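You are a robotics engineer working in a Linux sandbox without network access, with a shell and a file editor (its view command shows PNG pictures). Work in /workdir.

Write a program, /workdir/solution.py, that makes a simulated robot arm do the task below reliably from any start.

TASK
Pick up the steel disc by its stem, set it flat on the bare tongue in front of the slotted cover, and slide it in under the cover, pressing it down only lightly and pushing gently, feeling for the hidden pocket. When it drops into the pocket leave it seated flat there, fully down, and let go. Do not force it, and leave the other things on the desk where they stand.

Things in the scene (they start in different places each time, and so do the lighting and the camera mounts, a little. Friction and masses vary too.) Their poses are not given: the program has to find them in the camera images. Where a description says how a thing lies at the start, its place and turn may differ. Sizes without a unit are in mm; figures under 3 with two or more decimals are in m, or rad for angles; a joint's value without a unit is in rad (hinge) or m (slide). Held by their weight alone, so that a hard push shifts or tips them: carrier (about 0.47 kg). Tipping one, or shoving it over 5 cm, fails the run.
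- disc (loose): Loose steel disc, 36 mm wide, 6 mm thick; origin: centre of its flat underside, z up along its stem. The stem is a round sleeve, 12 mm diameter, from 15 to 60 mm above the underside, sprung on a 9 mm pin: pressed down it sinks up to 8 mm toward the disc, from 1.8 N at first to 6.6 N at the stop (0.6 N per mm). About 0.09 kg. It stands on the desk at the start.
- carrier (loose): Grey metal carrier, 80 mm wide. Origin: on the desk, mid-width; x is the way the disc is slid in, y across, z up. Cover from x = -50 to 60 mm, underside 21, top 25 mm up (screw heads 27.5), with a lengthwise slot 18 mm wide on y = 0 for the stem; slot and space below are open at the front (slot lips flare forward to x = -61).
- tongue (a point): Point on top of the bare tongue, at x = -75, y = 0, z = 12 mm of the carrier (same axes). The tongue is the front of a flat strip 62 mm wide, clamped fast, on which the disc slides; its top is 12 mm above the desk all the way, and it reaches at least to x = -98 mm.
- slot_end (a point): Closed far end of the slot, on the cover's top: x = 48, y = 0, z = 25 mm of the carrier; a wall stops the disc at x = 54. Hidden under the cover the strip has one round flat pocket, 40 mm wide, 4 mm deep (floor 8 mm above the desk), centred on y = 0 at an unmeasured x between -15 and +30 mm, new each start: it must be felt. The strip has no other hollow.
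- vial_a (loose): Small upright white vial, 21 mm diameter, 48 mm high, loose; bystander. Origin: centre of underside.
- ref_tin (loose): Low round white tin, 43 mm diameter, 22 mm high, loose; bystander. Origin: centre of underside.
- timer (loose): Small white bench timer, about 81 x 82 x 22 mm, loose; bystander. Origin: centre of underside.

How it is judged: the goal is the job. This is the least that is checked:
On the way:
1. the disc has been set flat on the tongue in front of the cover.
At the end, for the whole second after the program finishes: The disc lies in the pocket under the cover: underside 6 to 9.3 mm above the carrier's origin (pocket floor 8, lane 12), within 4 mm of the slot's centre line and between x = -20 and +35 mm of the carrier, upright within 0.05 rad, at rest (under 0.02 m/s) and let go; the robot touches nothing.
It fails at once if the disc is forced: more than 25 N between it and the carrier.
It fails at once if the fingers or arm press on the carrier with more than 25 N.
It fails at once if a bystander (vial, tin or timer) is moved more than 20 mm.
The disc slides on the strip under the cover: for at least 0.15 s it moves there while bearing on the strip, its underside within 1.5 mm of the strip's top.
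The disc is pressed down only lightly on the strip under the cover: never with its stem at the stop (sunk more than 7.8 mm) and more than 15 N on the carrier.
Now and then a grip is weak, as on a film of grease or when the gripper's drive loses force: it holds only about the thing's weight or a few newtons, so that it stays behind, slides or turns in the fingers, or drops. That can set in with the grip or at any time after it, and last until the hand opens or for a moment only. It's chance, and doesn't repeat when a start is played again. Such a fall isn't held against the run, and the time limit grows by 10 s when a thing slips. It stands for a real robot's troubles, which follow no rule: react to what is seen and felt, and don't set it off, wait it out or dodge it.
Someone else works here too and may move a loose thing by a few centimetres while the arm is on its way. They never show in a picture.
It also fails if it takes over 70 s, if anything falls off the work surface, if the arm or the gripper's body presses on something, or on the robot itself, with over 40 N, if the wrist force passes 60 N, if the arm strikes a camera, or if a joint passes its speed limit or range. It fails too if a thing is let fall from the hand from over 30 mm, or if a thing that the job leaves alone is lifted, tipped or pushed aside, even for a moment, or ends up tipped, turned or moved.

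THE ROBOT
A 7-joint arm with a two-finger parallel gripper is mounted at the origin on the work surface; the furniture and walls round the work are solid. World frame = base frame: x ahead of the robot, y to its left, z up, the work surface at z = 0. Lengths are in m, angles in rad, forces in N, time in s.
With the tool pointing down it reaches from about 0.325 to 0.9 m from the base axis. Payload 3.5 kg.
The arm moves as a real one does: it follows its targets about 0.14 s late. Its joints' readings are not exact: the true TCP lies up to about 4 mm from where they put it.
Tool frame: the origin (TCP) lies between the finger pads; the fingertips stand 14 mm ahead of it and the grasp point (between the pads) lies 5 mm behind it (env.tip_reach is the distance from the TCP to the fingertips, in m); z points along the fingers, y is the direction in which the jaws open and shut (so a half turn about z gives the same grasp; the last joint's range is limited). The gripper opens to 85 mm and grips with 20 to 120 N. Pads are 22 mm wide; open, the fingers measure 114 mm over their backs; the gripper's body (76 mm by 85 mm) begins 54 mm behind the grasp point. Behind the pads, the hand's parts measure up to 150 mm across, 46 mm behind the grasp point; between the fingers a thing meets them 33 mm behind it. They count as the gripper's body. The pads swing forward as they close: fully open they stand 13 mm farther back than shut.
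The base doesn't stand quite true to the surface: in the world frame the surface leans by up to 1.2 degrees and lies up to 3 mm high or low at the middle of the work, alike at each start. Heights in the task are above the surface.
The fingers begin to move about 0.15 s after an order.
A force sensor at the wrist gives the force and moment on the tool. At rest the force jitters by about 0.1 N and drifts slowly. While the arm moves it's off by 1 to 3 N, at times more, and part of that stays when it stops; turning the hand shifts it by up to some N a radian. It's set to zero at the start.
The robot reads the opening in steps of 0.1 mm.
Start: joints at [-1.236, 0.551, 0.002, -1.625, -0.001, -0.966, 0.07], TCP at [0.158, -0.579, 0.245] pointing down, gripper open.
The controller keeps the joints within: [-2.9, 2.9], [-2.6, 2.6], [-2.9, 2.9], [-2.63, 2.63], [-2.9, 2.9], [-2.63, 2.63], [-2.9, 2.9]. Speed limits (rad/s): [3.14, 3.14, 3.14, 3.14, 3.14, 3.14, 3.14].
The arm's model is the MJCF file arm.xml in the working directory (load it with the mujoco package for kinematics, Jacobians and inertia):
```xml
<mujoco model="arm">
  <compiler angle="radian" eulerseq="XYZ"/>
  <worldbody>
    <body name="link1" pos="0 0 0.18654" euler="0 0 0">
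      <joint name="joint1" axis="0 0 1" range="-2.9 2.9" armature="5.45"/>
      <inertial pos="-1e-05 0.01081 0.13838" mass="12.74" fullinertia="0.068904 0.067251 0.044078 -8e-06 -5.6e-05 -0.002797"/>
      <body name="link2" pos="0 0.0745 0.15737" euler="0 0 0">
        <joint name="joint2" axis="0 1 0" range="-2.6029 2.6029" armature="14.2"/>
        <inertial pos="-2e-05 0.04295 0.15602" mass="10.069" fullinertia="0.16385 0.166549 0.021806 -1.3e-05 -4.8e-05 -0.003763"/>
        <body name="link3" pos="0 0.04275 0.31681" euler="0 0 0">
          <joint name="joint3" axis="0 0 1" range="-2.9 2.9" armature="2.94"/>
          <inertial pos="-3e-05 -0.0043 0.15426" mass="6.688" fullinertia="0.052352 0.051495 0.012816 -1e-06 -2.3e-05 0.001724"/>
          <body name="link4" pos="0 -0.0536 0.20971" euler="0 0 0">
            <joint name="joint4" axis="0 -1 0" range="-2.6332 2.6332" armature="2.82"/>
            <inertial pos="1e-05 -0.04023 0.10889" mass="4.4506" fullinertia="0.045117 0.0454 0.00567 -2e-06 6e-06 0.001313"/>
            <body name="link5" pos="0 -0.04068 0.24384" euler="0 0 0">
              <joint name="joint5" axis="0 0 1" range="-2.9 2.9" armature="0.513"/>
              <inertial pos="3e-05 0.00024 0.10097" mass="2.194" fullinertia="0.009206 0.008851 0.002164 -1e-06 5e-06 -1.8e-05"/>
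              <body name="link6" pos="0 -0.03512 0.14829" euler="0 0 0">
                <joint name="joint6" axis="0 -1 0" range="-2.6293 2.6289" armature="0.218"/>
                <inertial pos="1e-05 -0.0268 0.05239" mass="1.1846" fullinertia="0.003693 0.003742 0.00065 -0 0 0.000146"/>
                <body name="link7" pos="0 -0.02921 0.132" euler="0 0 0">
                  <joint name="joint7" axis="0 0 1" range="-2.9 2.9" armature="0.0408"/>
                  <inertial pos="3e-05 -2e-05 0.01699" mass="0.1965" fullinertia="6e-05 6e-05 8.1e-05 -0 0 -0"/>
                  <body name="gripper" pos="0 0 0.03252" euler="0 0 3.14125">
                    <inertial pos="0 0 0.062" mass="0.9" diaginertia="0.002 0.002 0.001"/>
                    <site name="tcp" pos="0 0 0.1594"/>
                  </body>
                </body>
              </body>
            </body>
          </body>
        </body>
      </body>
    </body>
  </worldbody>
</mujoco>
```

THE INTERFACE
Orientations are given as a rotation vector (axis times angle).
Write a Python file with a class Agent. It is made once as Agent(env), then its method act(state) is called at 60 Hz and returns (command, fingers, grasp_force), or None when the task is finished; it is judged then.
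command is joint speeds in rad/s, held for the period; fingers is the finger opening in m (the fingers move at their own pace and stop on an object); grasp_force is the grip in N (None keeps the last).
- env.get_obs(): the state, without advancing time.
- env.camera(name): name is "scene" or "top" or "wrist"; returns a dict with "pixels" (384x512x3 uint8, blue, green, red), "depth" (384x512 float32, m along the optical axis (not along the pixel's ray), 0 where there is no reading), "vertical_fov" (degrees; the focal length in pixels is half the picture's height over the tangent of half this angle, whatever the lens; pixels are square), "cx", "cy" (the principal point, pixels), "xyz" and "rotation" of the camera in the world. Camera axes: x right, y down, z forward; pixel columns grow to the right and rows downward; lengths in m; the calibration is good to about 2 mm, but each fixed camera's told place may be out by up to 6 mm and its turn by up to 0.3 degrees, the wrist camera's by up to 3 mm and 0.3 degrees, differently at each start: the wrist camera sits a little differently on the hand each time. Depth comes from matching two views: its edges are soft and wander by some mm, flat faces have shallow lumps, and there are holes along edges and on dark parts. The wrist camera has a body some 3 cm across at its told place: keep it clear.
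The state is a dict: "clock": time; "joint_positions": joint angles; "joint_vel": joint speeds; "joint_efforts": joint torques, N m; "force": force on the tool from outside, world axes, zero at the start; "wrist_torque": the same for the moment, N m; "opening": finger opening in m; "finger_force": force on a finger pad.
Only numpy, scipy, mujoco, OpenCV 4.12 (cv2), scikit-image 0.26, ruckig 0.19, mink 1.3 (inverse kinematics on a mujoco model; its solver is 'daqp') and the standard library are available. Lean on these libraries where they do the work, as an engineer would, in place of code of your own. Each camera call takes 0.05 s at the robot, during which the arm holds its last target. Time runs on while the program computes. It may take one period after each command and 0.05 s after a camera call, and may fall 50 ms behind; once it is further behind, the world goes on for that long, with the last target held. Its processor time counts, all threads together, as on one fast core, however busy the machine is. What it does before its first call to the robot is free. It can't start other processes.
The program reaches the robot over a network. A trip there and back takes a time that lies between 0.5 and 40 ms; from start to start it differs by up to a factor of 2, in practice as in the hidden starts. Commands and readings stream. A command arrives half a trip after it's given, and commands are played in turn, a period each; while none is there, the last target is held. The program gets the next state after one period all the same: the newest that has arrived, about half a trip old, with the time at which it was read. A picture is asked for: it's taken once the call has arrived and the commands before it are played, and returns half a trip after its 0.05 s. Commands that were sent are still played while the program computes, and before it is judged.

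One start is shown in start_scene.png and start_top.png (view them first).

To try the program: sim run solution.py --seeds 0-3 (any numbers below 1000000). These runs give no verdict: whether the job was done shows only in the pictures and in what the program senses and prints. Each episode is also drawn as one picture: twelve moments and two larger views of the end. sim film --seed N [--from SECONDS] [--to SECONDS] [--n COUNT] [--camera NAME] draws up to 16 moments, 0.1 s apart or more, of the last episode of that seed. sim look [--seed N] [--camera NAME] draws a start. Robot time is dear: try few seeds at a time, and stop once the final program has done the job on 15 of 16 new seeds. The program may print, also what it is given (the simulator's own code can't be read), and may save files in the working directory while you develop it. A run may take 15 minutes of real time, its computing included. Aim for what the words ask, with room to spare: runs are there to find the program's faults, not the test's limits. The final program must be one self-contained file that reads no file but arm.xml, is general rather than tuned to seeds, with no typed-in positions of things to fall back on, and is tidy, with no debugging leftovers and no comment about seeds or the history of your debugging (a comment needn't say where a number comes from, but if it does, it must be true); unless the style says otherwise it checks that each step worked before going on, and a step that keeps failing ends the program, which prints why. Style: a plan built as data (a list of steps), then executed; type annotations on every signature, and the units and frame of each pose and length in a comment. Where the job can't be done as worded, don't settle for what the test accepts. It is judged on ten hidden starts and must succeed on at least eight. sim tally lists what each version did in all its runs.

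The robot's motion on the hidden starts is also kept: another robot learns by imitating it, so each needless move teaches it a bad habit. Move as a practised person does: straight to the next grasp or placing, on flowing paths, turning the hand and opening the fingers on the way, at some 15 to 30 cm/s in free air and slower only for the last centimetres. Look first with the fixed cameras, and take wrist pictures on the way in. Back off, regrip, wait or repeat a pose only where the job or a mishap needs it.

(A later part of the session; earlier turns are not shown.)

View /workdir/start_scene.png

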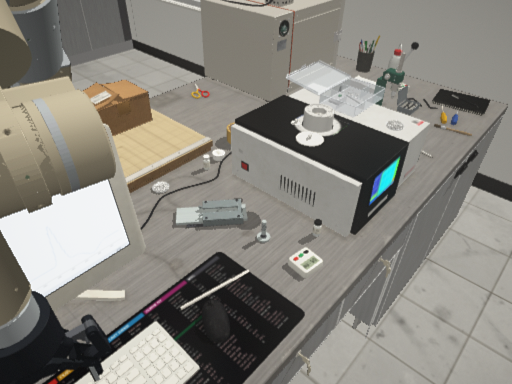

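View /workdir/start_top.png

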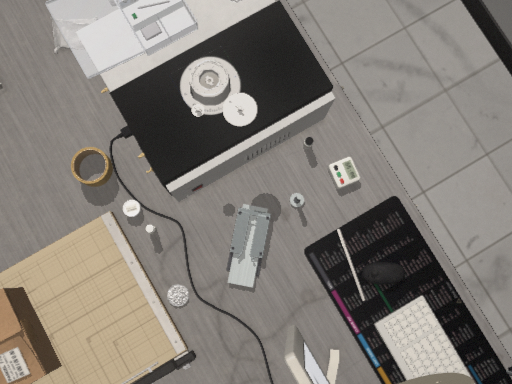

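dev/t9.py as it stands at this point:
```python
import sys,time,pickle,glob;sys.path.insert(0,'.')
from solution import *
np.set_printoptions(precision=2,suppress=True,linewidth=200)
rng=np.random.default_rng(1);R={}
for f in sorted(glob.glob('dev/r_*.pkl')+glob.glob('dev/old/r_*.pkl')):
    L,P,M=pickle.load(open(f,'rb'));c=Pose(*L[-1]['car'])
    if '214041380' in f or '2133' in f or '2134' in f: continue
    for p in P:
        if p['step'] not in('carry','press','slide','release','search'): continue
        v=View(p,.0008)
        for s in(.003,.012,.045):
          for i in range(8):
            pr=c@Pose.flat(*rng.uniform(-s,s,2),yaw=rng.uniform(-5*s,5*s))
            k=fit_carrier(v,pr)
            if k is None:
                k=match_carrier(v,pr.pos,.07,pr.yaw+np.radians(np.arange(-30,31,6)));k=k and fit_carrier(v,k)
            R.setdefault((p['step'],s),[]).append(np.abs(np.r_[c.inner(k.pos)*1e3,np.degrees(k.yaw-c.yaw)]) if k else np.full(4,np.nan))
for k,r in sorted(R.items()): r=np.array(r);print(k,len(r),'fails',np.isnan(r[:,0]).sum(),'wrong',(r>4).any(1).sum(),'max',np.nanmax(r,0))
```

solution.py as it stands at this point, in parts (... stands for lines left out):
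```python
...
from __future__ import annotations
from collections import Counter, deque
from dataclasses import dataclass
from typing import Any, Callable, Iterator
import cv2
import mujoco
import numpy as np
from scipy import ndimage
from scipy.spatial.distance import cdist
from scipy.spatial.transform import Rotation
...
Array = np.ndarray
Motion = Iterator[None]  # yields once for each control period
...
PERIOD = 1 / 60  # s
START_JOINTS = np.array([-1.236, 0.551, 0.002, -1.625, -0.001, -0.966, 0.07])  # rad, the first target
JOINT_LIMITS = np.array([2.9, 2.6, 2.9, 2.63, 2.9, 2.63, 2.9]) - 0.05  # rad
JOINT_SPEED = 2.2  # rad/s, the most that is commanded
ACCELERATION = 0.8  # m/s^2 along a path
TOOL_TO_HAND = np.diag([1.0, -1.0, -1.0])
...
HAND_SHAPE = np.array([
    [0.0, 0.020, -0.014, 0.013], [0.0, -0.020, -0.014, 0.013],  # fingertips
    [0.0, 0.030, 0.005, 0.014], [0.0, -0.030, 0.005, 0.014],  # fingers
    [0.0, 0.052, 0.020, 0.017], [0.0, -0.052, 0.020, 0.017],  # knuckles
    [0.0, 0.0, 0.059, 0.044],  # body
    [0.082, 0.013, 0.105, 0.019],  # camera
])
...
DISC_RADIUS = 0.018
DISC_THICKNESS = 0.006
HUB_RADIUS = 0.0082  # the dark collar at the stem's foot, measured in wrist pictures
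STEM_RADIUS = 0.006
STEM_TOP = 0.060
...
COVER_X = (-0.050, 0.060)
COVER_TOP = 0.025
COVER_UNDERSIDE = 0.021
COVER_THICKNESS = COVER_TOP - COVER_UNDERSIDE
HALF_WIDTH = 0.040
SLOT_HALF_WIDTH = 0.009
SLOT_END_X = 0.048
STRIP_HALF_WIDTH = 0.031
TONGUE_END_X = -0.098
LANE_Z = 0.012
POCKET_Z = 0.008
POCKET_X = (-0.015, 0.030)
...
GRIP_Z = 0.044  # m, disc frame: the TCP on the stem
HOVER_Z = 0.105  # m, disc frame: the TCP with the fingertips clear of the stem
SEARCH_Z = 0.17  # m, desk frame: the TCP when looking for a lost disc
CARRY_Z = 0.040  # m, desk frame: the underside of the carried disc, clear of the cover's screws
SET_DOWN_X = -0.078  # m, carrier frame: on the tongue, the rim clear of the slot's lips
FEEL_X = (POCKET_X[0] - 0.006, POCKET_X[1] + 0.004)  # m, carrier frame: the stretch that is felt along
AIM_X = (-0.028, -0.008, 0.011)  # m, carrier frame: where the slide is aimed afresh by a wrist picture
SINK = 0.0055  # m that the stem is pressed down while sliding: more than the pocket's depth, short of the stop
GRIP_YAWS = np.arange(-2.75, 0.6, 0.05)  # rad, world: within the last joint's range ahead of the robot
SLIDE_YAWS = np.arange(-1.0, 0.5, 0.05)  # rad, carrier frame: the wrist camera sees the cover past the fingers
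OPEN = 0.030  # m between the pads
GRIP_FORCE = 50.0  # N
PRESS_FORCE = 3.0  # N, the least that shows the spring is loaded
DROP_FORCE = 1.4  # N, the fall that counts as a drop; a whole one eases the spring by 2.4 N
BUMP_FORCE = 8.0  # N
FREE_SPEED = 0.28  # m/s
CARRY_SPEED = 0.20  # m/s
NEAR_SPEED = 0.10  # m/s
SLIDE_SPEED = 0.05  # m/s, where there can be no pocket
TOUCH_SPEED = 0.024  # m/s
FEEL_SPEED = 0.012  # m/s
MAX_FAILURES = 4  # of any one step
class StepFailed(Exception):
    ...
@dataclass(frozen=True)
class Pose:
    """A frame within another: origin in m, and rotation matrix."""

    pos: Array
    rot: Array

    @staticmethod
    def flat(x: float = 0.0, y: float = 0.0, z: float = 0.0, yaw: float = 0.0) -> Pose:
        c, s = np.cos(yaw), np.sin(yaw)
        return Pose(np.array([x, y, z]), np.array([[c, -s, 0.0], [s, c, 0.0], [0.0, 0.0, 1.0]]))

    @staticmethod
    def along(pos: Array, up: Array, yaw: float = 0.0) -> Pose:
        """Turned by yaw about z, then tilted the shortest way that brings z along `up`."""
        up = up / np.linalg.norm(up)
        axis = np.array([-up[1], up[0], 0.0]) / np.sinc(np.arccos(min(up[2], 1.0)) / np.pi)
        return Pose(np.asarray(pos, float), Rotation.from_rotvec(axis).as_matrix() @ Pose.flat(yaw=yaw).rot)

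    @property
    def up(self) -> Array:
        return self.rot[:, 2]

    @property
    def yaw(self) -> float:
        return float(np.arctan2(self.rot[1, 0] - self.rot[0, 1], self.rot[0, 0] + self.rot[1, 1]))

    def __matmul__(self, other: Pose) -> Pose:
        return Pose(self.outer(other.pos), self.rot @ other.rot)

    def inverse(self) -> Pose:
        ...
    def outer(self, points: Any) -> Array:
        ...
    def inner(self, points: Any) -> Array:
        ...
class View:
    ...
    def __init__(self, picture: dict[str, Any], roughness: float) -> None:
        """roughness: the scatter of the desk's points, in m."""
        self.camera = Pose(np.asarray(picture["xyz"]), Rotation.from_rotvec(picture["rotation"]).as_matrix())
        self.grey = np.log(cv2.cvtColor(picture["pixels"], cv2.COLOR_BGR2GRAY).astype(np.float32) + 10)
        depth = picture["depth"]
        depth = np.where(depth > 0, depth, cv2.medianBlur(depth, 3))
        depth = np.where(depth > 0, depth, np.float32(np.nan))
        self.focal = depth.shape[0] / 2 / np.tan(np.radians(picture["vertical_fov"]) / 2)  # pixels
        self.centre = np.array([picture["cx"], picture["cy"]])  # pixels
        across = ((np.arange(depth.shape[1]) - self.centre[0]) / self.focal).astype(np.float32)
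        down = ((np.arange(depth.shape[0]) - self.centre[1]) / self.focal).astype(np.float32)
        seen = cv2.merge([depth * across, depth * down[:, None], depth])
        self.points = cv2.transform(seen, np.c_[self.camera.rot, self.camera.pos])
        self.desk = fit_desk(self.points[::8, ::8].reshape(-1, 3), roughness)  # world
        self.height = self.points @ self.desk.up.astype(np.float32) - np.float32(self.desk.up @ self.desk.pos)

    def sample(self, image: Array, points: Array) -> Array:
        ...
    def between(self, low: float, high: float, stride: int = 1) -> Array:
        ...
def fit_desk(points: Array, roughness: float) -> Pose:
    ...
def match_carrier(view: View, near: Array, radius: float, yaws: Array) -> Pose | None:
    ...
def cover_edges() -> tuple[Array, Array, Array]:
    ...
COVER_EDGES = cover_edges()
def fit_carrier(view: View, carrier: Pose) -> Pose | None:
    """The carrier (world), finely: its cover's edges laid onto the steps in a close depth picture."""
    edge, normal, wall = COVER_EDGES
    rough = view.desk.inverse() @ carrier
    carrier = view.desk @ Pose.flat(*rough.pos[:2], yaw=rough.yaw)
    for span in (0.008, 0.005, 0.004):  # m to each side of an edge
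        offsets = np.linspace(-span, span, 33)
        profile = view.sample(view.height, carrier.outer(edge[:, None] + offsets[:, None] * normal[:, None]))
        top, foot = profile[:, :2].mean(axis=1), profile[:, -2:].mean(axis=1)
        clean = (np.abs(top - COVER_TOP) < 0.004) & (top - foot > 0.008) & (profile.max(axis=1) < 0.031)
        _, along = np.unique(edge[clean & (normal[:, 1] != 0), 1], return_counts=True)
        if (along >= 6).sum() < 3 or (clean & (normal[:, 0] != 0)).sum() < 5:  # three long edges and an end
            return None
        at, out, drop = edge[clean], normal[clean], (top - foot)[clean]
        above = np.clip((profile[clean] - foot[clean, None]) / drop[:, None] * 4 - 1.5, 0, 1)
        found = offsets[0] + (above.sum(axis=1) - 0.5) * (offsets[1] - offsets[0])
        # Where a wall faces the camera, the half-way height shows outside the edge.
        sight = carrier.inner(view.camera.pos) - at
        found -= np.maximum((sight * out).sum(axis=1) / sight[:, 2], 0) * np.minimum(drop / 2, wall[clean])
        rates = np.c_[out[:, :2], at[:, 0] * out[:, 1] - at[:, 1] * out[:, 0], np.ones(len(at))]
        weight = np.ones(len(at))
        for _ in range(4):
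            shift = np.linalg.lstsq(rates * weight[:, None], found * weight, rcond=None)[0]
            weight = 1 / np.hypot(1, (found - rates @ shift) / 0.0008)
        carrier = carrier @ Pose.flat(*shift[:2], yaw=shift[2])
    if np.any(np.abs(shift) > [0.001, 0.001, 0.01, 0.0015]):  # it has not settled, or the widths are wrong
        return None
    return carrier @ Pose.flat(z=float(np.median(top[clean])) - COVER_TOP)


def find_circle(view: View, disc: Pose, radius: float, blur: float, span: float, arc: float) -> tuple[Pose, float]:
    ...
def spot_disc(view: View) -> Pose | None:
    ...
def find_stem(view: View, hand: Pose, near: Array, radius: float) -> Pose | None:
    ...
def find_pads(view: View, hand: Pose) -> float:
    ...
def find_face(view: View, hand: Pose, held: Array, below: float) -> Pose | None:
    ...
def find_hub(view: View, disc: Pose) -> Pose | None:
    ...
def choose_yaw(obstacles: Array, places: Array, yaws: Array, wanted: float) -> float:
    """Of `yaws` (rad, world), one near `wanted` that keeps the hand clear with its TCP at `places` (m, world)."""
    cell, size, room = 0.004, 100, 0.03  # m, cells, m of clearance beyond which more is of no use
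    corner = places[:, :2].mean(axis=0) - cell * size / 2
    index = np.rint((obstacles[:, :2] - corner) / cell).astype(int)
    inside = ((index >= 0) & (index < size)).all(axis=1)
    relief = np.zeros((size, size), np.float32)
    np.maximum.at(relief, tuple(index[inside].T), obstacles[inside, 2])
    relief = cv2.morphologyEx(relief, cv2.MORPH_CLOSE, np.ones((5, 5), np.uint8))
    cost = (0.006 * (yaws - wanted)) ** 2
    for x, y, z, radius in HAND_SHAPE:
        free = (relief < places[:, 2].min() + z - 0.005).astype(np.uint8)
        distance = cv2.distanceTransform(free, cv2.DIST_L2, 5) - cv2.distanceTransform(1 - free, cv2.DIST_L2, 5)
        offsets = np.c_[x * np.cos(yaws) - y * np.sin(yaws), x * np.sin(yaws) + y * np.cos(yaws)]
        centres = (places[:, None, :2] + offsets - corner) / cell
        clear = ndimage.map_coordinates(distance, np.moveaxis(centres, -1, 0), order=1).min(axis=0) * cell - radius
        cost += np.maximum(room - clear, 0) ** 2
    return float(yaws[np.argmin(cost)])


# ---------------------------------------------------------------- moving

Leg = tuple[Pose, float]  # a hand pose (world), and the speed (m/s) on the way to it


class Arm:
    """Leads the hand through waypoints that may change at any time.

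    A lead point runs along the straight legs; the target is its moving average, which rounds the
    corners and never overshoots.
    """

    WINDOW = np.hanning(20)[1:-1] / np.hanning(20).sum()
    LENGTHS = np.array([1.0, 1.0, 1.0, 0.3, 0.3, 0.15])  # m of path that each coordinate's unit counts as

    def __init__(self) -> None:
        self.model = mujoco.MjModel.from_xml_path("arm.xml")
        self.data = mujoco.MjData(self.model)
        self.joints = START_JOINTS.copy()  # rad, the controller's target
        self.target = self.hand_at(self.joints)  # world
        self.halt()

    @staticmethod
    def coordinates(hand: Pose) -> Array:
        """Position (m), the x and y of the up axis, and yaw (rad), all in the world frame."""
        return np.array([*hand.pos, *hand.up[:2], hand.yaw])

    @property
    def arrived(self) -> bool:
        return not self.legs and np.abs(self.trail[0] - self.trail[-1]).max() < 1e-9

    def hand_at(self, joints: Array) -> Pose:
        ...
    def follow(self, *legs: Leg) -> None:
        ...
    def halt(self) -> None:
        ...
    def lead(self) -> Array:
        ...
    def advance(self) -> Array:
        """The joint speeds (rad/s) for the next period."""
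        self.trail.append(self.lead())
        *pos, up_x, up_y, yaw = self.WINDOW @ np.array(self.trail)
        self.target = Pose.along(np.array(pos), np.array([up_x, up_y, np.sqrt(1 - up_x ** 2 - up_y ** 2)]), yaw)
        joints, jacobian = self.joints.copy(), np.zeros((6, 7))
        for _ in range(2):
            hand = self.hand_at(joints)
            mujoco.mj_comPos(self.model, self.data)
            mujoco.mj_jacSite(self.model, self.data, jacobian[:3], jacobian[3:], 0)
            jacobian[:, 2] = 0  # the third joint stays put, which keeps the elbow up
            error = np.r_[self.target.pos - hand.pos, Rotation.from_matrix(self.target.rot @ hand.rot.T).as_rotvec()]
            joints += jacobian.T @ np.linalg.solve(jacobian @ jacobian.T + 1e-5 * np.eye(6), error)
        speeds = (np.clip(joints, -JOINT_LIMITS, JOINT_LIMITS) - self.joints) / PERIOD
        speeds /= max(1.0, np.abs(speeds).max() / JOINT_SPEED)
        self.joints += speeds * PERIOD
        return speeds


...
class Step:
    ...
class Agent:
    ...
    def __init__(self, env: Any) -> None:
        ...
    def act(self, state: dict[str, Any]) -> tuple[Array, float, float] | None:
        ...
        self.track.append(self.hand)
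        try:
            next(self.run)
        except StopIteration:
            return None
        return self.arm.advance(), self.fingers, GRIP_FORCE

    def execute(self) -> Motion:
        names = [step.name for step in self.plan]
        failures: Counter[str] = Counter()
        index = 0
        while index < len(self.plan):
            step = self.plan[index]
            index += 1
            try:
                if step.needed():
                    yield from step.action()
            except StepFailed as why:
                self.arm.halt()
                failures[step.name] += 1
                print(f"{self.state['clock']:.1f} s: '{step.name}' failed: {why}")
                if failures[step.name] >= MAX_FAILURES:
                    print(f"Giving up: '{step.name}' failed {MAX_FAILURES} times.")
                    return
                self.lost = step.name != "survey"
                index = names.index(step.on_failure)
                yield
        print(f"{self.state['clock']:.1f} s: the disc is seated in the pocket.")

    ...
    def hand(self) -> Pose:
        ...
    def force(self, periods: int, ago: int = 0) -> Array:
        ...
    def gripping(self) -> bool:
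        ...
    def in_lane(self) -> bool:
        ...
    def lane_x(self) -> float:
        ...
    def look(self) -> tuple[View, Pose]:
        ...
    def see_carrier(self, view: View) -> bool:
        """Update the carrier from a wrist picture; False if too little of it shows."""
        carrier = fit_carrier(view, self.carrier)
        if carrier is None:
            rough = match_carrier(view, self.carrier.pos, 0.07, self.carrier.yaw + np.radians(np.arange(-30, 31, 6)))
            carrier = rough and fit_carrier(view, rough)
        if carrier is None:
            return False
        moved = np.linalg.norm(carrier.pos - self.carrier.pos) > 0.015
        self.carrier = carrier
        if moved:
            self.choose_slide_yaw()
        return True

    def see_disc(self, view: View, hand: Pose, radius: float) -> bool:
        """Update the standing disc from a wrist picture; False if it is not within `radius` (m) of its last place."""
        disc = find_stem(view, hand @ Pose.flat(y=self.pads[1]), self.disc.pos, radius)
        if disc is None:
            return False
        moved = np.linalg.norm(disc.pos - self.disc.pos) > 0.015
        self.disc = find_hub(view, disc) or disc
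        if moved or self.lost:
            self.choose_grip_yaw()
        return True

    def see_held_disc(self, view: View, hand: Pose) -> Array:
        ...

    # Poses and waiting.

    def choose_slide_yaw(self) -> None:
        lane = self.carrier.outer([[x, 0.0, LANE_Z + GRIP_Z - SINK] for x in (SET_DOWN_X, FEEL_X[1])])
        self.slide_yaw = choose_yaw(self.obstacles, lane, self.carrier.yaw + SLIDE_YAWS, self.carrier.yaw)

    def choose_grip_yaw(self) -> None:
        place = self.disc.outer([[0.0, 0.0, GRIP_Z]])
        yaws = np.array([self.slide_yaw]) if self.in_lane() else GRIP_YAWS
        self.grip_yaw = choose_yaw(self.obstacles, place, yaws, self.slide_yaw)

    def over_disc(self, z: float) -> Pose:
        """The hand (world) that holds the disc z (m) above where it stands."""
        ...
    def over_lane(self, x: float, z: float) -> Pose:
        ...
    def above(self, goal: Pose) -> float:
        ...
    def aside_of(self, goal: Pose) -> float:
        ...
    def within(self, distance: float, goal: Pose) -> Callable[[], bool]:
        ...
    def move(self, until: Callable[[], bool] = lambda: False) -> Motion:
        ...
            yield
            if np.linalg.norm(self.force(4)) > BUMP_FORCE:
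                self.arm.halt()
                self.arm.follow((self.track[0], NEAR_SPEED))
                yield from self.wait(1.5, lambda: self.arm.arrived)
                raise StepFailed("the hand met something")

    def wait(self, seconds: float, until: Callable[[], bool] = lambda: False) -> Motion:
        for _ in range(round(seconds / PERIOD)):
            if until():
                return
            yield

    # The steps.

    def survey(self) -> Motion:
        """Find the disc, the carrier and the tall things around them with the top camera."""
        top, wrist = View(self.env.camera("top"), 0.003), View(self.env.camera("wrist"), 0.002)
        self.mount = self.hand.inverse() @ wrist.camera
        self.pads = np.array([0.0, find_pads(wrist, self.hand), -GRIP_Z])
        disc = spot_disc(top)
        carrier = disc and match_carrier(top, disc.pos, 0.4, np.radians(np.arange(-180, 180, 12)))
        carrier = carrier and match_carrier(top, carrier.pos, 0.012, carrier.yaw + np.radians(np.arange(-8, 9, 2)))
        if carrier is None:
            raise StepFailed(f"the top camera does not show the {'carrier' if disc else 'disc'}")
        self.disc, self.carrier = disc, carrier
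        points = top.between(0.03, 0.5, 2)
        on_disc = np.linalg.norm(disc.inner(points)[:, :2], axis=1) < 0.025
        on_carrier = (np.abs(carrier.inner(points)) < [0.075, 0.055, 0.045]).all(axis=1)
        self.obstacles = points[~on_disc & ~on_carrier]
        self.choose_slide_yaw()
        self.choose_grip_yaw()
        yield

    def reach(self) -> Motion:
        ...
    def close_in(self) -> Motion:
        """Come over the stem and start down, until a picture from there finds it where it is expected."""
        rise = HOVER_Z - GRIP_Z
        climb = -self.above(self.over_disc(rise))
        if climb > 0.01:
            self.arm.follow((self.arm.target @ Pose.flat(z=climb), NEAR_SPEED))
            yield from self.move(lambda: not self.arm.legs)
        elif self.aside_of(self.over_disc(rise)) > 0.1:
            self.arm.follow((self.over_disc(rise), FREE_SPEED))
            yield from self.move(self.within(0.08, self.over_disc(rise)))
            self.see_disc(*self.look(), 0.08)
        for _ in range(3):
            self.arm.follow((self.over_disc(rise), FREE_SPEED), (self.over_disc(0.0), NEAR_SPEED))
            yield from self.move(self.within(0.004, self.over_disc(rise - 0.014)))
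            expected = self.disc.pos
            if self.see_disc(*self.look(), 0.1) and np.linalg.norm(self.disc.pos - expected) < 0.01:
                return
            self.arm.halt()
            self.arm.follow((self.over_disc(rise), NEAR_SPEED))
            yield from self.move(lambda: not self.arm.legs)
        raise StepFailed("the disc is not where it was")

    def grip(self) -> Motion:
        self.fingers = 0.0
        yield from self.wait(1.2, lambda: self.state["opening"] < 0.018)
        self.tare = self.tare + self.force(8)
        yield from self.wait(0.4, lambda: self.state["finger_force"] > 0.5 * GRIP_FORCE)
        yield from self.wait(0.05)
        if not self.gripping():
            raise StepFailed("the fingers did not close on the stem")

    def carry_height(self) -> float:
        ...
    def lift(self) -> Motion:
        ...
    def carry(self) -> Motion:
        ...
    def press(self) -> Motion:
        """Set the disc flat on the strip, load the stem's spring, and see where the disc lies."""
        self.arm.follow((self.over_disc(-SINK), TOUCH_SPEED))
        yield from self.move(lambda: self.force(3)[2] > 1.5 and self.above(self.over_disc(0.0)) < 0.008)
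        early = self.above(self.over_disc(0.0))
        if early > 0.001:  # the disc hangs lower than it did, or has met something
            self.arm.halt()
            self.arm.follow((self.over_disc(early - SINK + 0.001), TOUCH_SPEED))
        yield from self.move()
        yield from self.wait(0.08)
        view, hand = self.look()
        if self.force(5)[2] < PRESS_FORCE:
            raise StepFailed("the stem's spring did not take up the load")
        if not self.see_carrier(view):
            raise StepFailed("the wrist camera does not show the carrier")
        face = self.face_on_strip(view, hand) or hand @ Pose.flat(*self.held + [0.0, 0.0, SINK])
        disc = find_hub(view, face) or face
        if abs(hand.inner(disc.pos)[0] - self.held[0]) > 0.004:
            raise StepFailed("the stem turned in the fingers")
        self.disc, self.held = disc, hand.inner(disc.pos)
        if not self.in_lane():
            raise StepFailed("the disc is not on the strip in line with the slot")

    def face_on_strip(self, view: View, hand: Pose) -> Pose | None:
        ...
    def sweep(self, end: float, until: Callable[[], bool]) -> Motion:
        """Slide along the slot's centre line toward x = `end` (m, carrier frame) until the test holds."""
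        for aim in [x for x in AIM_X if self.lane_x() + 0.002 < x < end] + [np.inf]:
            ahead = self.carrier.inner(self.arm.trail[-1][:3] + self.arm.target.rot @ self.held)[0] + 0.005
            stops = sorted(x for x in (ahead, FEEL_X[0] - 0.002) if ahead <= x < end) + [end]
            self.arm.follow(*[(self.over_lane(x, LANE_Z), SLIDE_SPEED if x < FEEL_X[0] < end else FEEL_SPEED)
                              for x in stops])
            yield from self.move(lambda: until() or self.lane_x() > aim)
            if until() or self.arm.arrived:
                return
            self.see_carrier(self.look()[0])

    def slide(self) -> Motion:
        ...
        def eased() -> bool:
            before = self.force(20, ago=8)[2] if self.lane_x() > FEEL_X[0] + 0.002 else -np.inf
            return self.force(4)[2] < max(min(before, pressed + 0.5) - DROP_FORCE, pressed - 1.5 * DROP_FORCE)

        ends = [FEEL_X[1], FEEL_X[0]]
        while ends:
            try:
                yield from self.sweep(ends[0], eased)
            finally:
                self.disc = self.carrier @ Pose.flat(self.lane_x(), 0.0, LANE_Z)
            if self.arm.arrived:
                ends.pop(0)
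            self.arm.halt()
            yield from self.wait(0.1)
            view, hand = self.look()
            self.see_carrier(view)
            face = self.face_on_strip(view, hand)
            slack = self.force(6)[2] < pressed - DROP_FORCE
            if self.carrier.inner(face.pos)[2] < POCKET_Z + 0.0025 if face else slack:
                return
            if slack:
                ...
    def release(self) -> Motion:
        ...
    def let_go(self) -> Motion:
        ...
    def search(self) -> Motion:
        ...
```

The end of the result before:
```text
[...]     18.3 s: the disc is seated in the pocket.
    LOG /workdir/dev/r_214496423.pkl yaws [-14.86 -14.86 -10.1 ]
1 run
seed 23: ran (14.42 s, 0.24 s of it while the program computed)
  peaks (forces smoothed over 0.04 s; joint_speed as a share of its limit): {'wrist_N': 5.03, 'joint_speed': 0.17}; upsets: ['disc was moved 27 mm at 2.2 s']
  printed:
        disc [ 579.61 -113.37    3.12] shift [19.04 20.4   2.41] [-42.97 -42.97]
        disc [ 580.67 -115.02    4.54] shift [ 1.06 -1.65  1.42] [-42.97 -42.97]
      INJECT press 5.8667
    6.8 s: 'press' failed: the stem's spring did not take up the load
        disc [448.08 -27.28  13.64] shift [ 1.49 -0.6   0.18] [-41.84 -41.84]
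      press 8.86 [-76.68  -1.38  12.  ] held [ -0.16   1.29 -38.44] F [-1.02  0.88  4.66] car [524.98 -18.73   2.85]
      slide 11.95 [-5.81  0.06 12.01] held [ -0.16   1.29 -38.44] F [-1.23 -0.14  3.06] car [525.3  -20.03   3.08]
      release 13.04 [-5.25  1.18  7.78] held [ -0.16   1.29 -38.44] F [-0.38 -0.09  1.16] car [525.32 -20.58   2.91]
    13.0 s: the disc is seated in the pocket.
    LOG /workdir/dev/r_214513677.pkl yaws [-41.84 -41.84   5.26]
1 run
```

```bash
cd /workdir; python - <<'E'
s=open('solution.py').read()
def rep(a,b):
    global s
    assert s.count(a)==1,a
    s=s.replace(a,b)
rep("(along >= 6).sum() < 3","(along >= 4).sum() < 3")
rep("BUMP_FORCE = 8.0","BUMP_FORCE = 9.0")
rep("""    def choose_grip_yaw(self) -> None:
""","""    def choose_grip_yaw(self, wanted: float) -> None:
        \"\"\"wanted: the hand's yaw (rad, world) if nothing is in the way.\"\"\"
""")
rep("place, yaws, self.slide_yaw)","place, yaws, wanted)")
rep("""            self.choose_grip_yaw()
        return True""","""            self.choose_grip_yaw(hand.yaw if self.lost else self.grip_yaw)
        return True""")
rep("        self.choose_grip_yaw()\n","        self.choose_grip_yaw(self.slide_yaw)\n")
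rep("np.linalg.norm(self.disc.pos - expected) < 0.01:","np.linalg.norm((self.disc.pos - expected)[:2]) < 0.007:")
rep("""        if not self.see_carrier(view):
            raise""","""        if not self.see_carrier(view) and self.lane_x() < COVER_X[0]:
            raise""")
rep("self.carrier.inner(self.arm.trail[-1][:3] + self.arm.target.rot @ self.held)[0] + 0.005","self.carrier.inner(self.arm.leading.outer(self.held))[0] + 0.005")
rep('''    @property
    def arrived(self)''','''    @staticmethod
    def pose(coordinates: Array) -> Pose:
        """The hand (world) with these coordinates."""
        up_x, up_y, yaw = coordinates[3:]
        return Pose.along(coordinates[:3], np.array([up_x, up_y, np.sqrt(1 - up_x ** 2 - up_y ** 2)]), yaw)

    @property
    def leading(self) -> Pose:
        """The lead point (world)."""
        return self.pose(self.trail[-1])

    @property
    def arrived(self)''')
rep("""        *pos, up_x, up_y, yaw = self.WINDOW @ np.array(self.trail)
        self.target = Pose.along(np.array(pos), np.array([up_x, up_y, np.sqrt(1 - up_x ** 2 - up_y ** 2)]), yaw)
""","""        self.target = self.pose(self.WINDOW @ np.array(self.trail))
""")
rep("""            if self.carrier.inner(face.pos)[2] < POCKET_Z + 0.0025 if face else slack:
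                return
""","""            dropped = slack if face is None else self.carrier.inner(face.pos)[2] < POCKET_Z + 0.0025
            if dropped:
                return
""")
rep("""    def grip(self) -> Motion:
""","""    def grip(self) -> Motion:
        \"\"\"Close on the stem, zeroing the force just before the pads touch.\"\"\"
""")
rep("""    def execute(self) -> Motion:
""","""    def execute(self) -> Motion:
        \"\"\"Work through the plan, going back as it says when a step fails.\"\"\"
""")
rep("""    def wait(self, seconds: float, until: Callable[[], bool] = lambda: False) -> Motion:
""","""    def wait(self, seconds: float, until: Callable[[], bool] = lambda: False) -> Motion:
        \"\"\"Let up to `seconds` pass, until the test holds.\"\"\"
""")
rep("""        c, s = np.cos(yaw)""","""        \"\"\"Shifted by x, y, z (m) and turned by yaw (rad) about z.\"\"\"
        c, s = np.cos(yaw)""")
rep("""Turned by yaw about z, then""","""At `pos` (m), turned by yaw (rad) about z, then""")
rep("""        self.camera = Pose(np.asarray(picture["xyz"]), Rotation.from_rotvec(picture["rotation"]).as_matrix())""","""        self.camera = Pose(picture["xyz"], Rotation.from_rotvec(picture["rotation"]).as_matrix())  # world""")
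rep("""        \"\"\"Update the carrier from a wrist""","""        \"\"\"Update the carrier from a wrist""")
open('solution.py','w').write(s)
E
cat > dev/t10.py <<'E'
import sys,time,pickle,glob;sys.path.insert(0,'.')
import solution as S
from solution import *
np.set_printoptions(precision=2,suppress=True,linewidth=200)
o=S.find_circle;C=[]
def fc(*a): r=o(*a);C.append(r[1]);return r
S.find_circle=fc;R=[]
for f in sorted(glob.glob('dev/r_*.pkl')+glob.glob('dev/old/r_*.pkl')):
    L,P,M=pickle.load(open(f,'rb'));C.clear();spot_disc(View(P[0],.003));R.append(sorted(C)[::-1][:2])
print(np.array(R).T)
E
python dev/t10.py; python dev/t9.py | grep 0.003; awk 'length>120' solution.py; sed -n '/^class Agent/,$p' solution.py
```

```text
[[0.69 0.77 0.73 0.89 0.86 0.78 0.89 0.91 0.85 0.85 0.81 0.94 0.96 0.77 0.86 0.72 0.87 0.7  0.84 0.81 0.94 0.84 0.81 0.92 0.86]
 [0.4  0.5  0.56 0.52 0.53 0.48 0.61 0.47 0.54 0.54 0.63 0.57 0.65 0.66 0.48 0.5  0.71 0.53 0.48 0.61 0.65 0.52 0.49 0.41 0.58]]
('carry', 0.003) 176 fails 0 wrong 0 max [1.41 1.75 0.56 0.4 ]
('press', 0.003) 208 fails 0 wrong 0 max [1.67 3.06 0.69 0.46]
('release', 0.003) 168 fails 0 wrong 0 max [0.27 0.01 0.05 0.04]
('search', 0.003) 56 fails 16 wrong 0 max [0.54 2.45 0.62 0.26]
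('slide', 0.003) 528 fails 3 wrong 0 max [0.9  1.94 0.42 0.54]
class Agent:
    state: dict[str, Any]
    mount: Pose  # the wrist camera, hand frame
    pads: Array  # m, hand frame: where the disc belongs, as the wrist camera sees it
    held: Array  # m, hand frame: where the disc is while it is held
    disc: Pose  # world: where the disc last stood, or is being set down
    carrier: Pose  # world
    obstacles: Array  # m, world: points on the tall things around the work
    grip_yaw: float  # rad, world
    slide_yaw: float  # rad, world

    def __init__(self, env: Any) -> None:
        self.env = env
        self.arm = Arm()
        self.fingers = 0.085  # m
        self.forces: deque[Array] = deque(maxlen=40)  # N, world
        self.track: deque[Pose] = deque(maxlen=15)  # world: where the hand has just been
        self.tare = np.zeros(3)  # N, world
        self.lost = False  # whether the disc has to be freed and found again
        self.plan = [
            Step("survey", self.survey, on_failure="survey"),
            Step("let go", self.let_go, on_failure="let go", needed=lambda: self.lost),
            Step("search", self.search, on_failure="search", needed=lambda: self.lost),
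            Step("reach", self.reach, on_failure="let go"),
            Step("grip", self.grip, on_failure="let go"),
            Step("lift", self.lift, on_failure="let go", needed=lambda: not self.in_lane()),
            Step("carry", self.carry, on_failure="let go", needed=lambda: not self.in_lane()),
            Step("press", self.press, on_failure="let go"),
            Step("slide", self.slide, on_failure="let go"),
            Step("release", self.release, on_failure="let go"),
        ]
        self.run = self.execute()

    def act(self, state: dict[str, Any]) -> tuple[Array, float, float] | None:
        self.state = state
        self.forces.append(np.asarray(state["force"]))
        self.track.append(self.hand)
        try:
            next(self.run)
        except StopIteration:
            return None
        return self.arm.advance(), self.fingers, GRIP_FORCE

    def execute(self) -> Motion:
        """Work through the plan, going back as it says when a step fails."""
        names = [step.name for step in self.plan]
        failures: Counter[str] = Counter()
        index = 0
        while index < len(self.plan):
            step = self.plan[index]
            index += 1
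            try:
                if step.needed():
                    yield from step.action()
            except StepFailed as why:
                self.arm.halt()
                failures[step.name] += 1
                print(f"{self.state['clock']:.1f} s: '{step.name}' failed: {why}")
                if failures[step.name] >= MAX_FAILURES:
                    print(f"Giving up: '{step.name}' failed {MAX_FAILURES} times.")
                    return
                self.lost = step.name != "survey"
                index = names.index(step.on_failure)
                yield
        print(f"{self.state['clock']:.1f} s: the disc is seated in the pocket.")

    # Senses.

    @property
    def hand(self) -> Pose:
        """The hand (world) by the joint readings."""
        return self.arm.hand_at(self.state["joint_positions"])

    def force(self, periods: int, ago: int = 0) -> Array:
        """The mean force on the hand (N, world) over some periods that ended `ago` periods back."""
        return np.mean(list(self.forces)[::-1][ago:ago + periods], axis=0) - self.tare

    def gripping(self) -> bool:
        return 0.006 < self.state["opening"] < 0.016

    def in_lane(self) -> bool:
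        """Whether the disc stands on the strip, in line with the slot."""
        x, y, z = self.carrier.inner(self.disc.pos)
        return SET_DOWN_X - 0.004 < x < SLOT_END_X and abs(y) < 0.005 and POCKET_Z - 0.002 < z < LANE_Z + 0.002

    def lane_x(self) -> float:
        """How far in the held disc is (m, carrier frame)."""
        return float(self.carrier.inner(self.hand.outer(self.held))[0])

    def look(self) -> tuple[View, Pose]:
        """A wrist picture, and the hand (world) when it was taken."""
        view = View(self.env.camera("wrist"), 0.0008)
        return view, view.camera @ self.mount.inverse()

    def see_carrier(self, view: View) -> bool:
        """Update the carrier from a wrist picture; False if too little of it shows."""
        carrier = fit_carrier(view, self.carrier)
        if carrier is None:
            rough = match_carrier(view, self.carrier.pos, 0.07, self.carrier.yaw + np.radians(np.arange(-30, 31, 6)))
            carrier = rough and fit_carrier(view, rough)
        if carrier is None:
            return False
        moved = np.linalg.norm(carrier.pos - self.carrier.pos) > 0.015
        self.carrier = carrier
        if moved:
            self.choose_slide_yaw()
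        return True

    def see_disc(self, view: View, hand: Pose, radius: float) -> bool:
        """Update the standing disc from a wrist picture; False if it is not within `radius` (m) of its last place."""
        disc = find_stem(view, hand @ Pose.flat(y=self.pads[1]), self.disc.pos, radius)
        if disc is None:
            return False
        moved = np.linalg.norm(disc.pos - self.disc.pos) > 0.015
        self.disc = find_hub(view, disc) or disc
        if moved or self.lost:
            self.choose_grip_yaw(hand.yaw if self.lost else self.grip_yaw)
        return True

    def see_held_disc(self, view: View, hand: Pose) -> Array:
        """The disc (m, hand frame) as it hangs from the fingers."""
        face = find_face(view, hand, self.held, 0.12)
        disc = face and find_hub(view, face)
        if disc is None:
            raise StepFailed("the disc does not hang upright in the fingers")
        return hand.inner(disc.pos)

    # Poses and waiting.

    def choose_slide_yaw(self) -> None:
        lane = self.carrier.outer([[x, 0.0, LANE_Z + GRIP_Z - SINK] for x in (SET_DOWN_X, FEEL_X[1])])
        self.slide_yaw = choose_yaw(self.obstacles, lane, self.carrier.yaw + SLIDE_YAWS, self.carrier.yaw)

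    def choose_grip_yaw(self, wanted: float) -> None:
        """wanted: the hand's yaw (rad, world) if nothing is in the way."""
        place = self.disc.outer([[0.0, 0.0, GRIP_Z]])
        yaws = np.array([self.slide_yaw]) if self.in_lane() else GRIP_YAWS
        self.grip_yaw = choose_yaw(self.obstacles, place, yaws, wanted)

    def over_disc(self, z: float) -> Pose:
        """The hand (world) that holds the disc z (m) above where it stands."""
        return Pose.along(self.disc.outer([0.0, 0.0, z]), self.disc.up, self.grip_yaw) @ Pose.flat(*-self.held)

    def over_lane(self, x: float, z: float) -> Pose:
        """The hand (world) that holds the disc at x, z (m, carrier frame) on the slot's centre line."""
        return Pose.along(self.carrier.outer([x, 0.0, z]), self.carrier.up, self.slide_yaw) @ Pose.flat(*-self.held)

    def above(self, goal: Pose) -> float:
        """How far (m) the hand is above `goal` (world)."""
        return float(goal.inner(self.hand.pos)[2])

    def aside_of(self, goal: Pose) -> float:
        """How far (m) the hand is to the side of `goal` (world)."""
        return float(np.linalg.norm(goal.inner(self.hand.pos)[:2]))

    def within(self, distance: float, goal: Pose) -> Callable[[], bool]:
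        """The test that the arm's target is within `distance` (m) of `goal` (world)."""
        return lambda: np.linalg.norm(self.arm.target.pos - goal.pos) < distance

    def move(self, until: Callable[[], bool] = lambda: False) -> Motion:
        """Go on along the path until the test holds or the path ends, and back off from a bump."""
        while not (until() or self.arm.arrived):
            yield
            if np.linalg.norm(self.force(4)) > BUMP_FORCE:
                self.arm.halt()
                self.arm.follow((self.track[0], NEAR_SPEED))
                yield from self.wait(1.5, lambda: self.arm.arrived)
                raise StepFailed("the hand met something")

    def wait(self, seconds: float, until: Callable[[], bool] = lambda: False) -> Motion:
        """Let up to `seconds` pass, until the test holds."""
        for _ in range(round(seconds / PERIOD)):
            if until():
                return
            yield

    # The steps.

    def survey(self) -> Motion:
        """Find the disc, the carrier and the tall things around them with the top camera."""
        top, wrist = View(self.env.camera("top"), 0.003), View(self.env.camera("wrist"), 0.002)
        self.mount = self.hand.inverse() @ wrist.camera
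        self.pads = np.array([0.0, find_pads(wrist, self.hand), -GRIP_Z])
        disc = spot_disc(top)
        carrier = disc and match_carrier(top, disc.pos, 0.4, np.radians(np.arange(-180, 180, 12)))
        carrier = carrier and match_carrier(top, carrier.pos, 0.012, carrier.yaw + np.radians(np.arange(-8, 9, 2)))
        if carrier is None:
            raise StepFailed(f"the top camera does not show the {'carrier' if disc else 'disc'}")
        self.disc, self.carrier = disc, carrier
        points = top.between(0.03, 0.5, 2)
        on_disc = np.linalg.norm(disc.inner(points)[:, :2], axis=1) < 0.025
        on_carrier = (np.abs(carrier.inner(points)) < [0.075, 0.055, 0.045]).all(axis=1)
        self.obstacles = points[~on_disc & ~on_carrier]
        self.choose_slide_yaw()
        self.choose_grip_yaw(self.slide_yaw)
        yield

    def reach(self) -> Motion:
        """Bring the open fingers round the stem, correcting by wrist pictures on the way in."""
        self.fingers, self.held = OPEN, self.pads
        if self.aside_of(self.over_disc(0.0)) > 0.006 or self.above(self.over_disc(0.0)) > 0.02:
            yield from self.close_in()
        self.arm.follow((self.over_disc(0.0), NEAR_SPEED))
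        yield from self.move(self.within(0.002, self.over_disc(0.0)))

    def close_in(self) -> Motion:
        """Come over the stem and start down, until a picture from there finds it where it is expected."""
        rise = HOVER_Z - GRIP_Z
        climb = -self.above(self.over_disc(rise))
        if climb > 0.01:
            self.arm.follow((self.arm.target @ Pose.flat(z=climb), NEAR_SPEED))
            yield from self.move(lambda: not self.arm.legs)
        elif self.aside_of(self.over_disc(rise)) > 0.1:
            self.arm.follow((self.over_disc(rise), FREE_SPEED))
            yield from self.move(self.within(0.08, self.over_disc(rise)))
            self.see_disc(*self.look(), 0.08)
        for _ in range(3):
            self.arm.follow((self.over_disc(rise), FREE_SPEED), (self.over_disc(0.0), NEAR_SPEED))
            yield from self.move(self.within(0.004, self.over_disc(rise - 0.014)))
            expected = self.disc.pos
            if self.see_disc(*self.look(), 0.1) and np.linalg.norm((self.disc.pos - expected)[:2]) < 0.007:
                return
            self.arm.halt()
            self.arm.follow((self.over_disc(rise), NEAR_SPEED))
            yield from self.move(lambda: not self.arm.legs)
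        raise StepFailed("the disc is not where it was")

    def grip(self) -> Motion:
        """Close on the stem, zeroing the force just before the pads touch."""
        self.fingers = 0.0
        yield from self.wait(1.2, lambda: self.state["opening"] < 0.018)
        self.tare = self.tare + self.force(8)
        yield from self.wait(0.4, lambda: self.state["finger_force"] > 0.5 * GRIP_FORCE)
        yield from self.wait(0.05)
        if not self.gripping():
            raise StepFailed("the fingers did not close on the stem")

    def carry_height(self) -> float:
        """The height (m, carrier frame) at which the disc clears all that stands on its way to the tongue."""
        way = np.linspace(self.disc.pos, self.carrier.outer([SET_DOWN_X, 0.0, 0.0]), 30)
        beneath = self.obstacles[cdist(self.obstacles[:, :2], way[:, :2]).min(axis=1) < DISC_RADIUS + 0.01]
        return float(np.max(self.carrier.inner(beneath)[:, 2] + 0.015, initial=CARRY_Z))

    def lift(self) -> Motion:
        """Start off upward, and see that the disc comes along."""
        height = self.carry_height()
        self.arm.follow((self.over_disc(height - self.carrier.inner(self.disc.pos)[2]), NEAR_SPEED),
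                        (self.over_lane(SET_DOWN_X, height), CARRY_SPEED))
        yield from self.move(lambda: self.above(self.over_disc(0.0)) > 0.005)
        self.held = self.see_held_disc(*self.look())
        if self.held[2] < -GRIP_Z - 0.003:
            raise StepFailed("the stem slipped in the fingers")

    def carry(self) -> Motion:
        """Take the disc over the tongue, finding the carrier afresh on the way in, and start down."""
        height = self.carry_height()
        for distance in (0.04, 0.02, 0.002):
            near = self.within(distance, self.over_lane(SET_DOWN_X, height))
            yield from self.move(lambda: near() or not self.gripping())
            if not self.gripping():
                self.disc = Pose(self.hand.outer(self.held), self.disc.rot)
                raise StepFailed("the disc fell from the fingers")
            view, hand = self.look()
            expected = self.carrier.pos
            seen = self.see_carrier(view) and np.linalg.norm(self.carrier.pos - expected) < 0.015
            if seen:
                self.disc, self.grip_yaw = self.carrier @ Pose.flat(SET_DOWN_X, 0.0, LANE_Z), self.slide_yaw
            self.held = self.see_held_disc(view, hand)
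            over = (self.over_lane(SET_DOWN_X, height), CARRY_SPEED)
            if seen:
                self.arm.follow(over, (self.over_disc(0.008), NEAR_SPEED), (self.over_disc(0.0), TOUCH_SPEED))
                yield from self.move(lambda: len(self.arm.legs) < 2)
                return
            self.arm.follow(over)
        raise StepFailed("the wrist camera does not show the carrier")

    def press(self) -> Motion:
        """Set the disc flat on the strip, load the stem's spring, and see where the disc lies."""
        self.arm.follow((self.over_disc(-SINK), TOUCH_SPEED))
        yield from self.move(lambda: self.force(3)[2] > 1.5 and self.above(self.over_disc(0.0)) < 0.008)
        early = self.above(self.over_disc(0.0))
        if early > 0.001:  # the disc hangs lower than it did, or has met something
            self.arm.halt()
            self.arm.follow((self.over_disc(early - SINK + 0.001), TOUCH_SPEED))
        yield from self.move()
        yield from self.wait(0.08)
        view, hand = self.look()
        if self.force(5)[2] < PRESS_FORCE:
            raise StepFailed("the stem's spring did not take up the load")
        if not self.see_carrier(view) and self.lane_x() < COVER_X[0]:
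            raise StepFailed("the wrist camera does not show the carrier")
        face = self.face_on_strip(view, hand) or hand @ Pose.flat(*self.held + [0.0, 0.0, SINK])
        disc = find_hub(view, face) or face
        if abs(hand.inner(disc.pos)[0] - self.held[0]) > 0.004:
            raise StepFailed("the stem turned in the fingers")
        self.disc, self.held = disc, hand.inner(disc.pos)
        if not self.in_lane():
            raise StepFailed("the disc is not on the strip in line with the slot")

    def face_on_strip(self, view: View, hand: Pose) -> Pose | None:
        """The held disc (world), at the height at which its face shows below the cover."""
        return find_face(view, hand, self.held, view.desk.inner(self.carrier.outer([0.0, 0.0, COVER_UNDERSIDE]))[2])

    def sweep(self, end: float, until: Callable[[], bool]) -> Motion:
        """Slide along the slot's centre line toward x = `end` (m, carrier frame) until the test holds."""
        for aim in [x for x in AIM_X if self.lane_x() + 0.002 < x < end] + [np.inf]:
            ahead = self.carrier.inner(self.arm.leading.outer(self.held))[0] + 0.005
            stops = sorted(x for x in (ahead, FEEL_X[0] - 0.002) if ahead <= x < end) + [end]
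            self.arm.follow(*[(self.over_lane(x, LANE_Z), SLIDE_SPEED if x < FEEL_X[0] < end else FEEL_SPEED)
                              for x in stops])
            yield from self.move(lambda: until() or self.lane_x() > aim)
            if until() or self.arm.arrived:
                return
            self.see_carrier(self.look()[0])

    def slide(self) -> Motion:
        """Slide in until the spring is felt to ease, as the disc drops; feel back once if it never does."""
        if self.carrier.inner(self.disc.pos)[2] < POCKET_Z + 0.0015:
            return
        pressed = self.force(5)[2]

        def eased() -> bool:
            before = self.force(20, ago=8)[2] if self.lane_x() > FEEL_X[0] + 0.002 else -np.inf
            return self.force(4)[2] < max(min(before, pressed + 0.5) - DROP_FORCE, pressed - 1.5 * DROP_FORCE)

        ends = [FEEL_X[1], FEEL_X[0]]
        while ends:
            try:
                yield from self.sweep(ends[0], eased)
            finally:
                self.disc = self.carrier @ Pose.flat(self.lane_x(), 0.0, LANE_Z)
            if self.arm.arrived:
                ends.pop(0)
            self.arm.halt()
            yield from self.wait(0.1)
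            view, hand = self.look()
            self.see_carrier(view)
            face = self.face_on_strip(view, hand)
            slack = self.force(6)[2] < pressed - DROP_FORCE
            dropped = slack if face is None else self.carrier.inner(face.pos)[2] < POCKET_Z + 0.0025
            if dropped:
                return
            if slack:
                raise StepFailed("the stem slipped in the fingers")
            yield from self.wait(0.3)
        raise StepFailed("no pocket was felt")

    def release(self) -> Motion:
        """Open, rise clear of the stem, and see that it stands as low as it does in the pocket."""
        self.fingers = OPEN
        yield from self.wait(0.8, lambda: self.state["opening"] > 0.014)
        self.arm.follow((self.arm.target @ Pose.flat(z=HOVER_Z - GRIP_Z), CARRY_SPEED))
        yield from self.move()
        view, hand = self.look()
        self.see_carrier(view)
        if not self.see_disc(view, hand, 0.03):
            raise StepFailed("the stem is not seen")
        if not self.in_lane() or abs(self.carrier.inner(self.disc.pos)[2] - POCKET_Z) > 0.0015:
            raise StepFailed("the disc is not down in the pocket")

    def let_go(self) -> Motion:
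        """After a mishap: put the disc down where it last stood, if it is still held, and open."""
        yield from self.wait(0.2)
        above = self.above(self.over_disc(0.0))
        if self.gripping() and above > 0.001:
            self.arm.follow((self.over_disc(above), NEAR_SPEED), (self.over_disc(0.0), TOUCH_SPEED))
            yield from self.wait(8.0, lambda: self.arm.arrived or (len(self.arm.legs) < 2 and self.force(4)[2] > 2.0))
            self.arm.halt()
        self.fingers = OPEN
        yield from self.wait(1.0, lambda: self.state["opening"] > OPEN - 0.002)
        yield from self.wait(0.2)
        self.tare = self.tare + self.force(8)

    def search(self) -> Motion:
        """Find the disc again: from where the hand is, or else from higher up."""
        view, hand = self.look()
        self.see_carrier(view)
        if not self.see_disc(view, hand, 0.1):
            self.arm.follow((self.arm.target @ Pose.flat(z=SEARCH_Z - view.desk.inner(hand.pos)[2]), CARRY_SPEED))
            yield from self.move()
            if not self.see_disc(*self.look(), 0.25):
                raise StepFailed("no standing disc is in sight")
        self.lost = False
```

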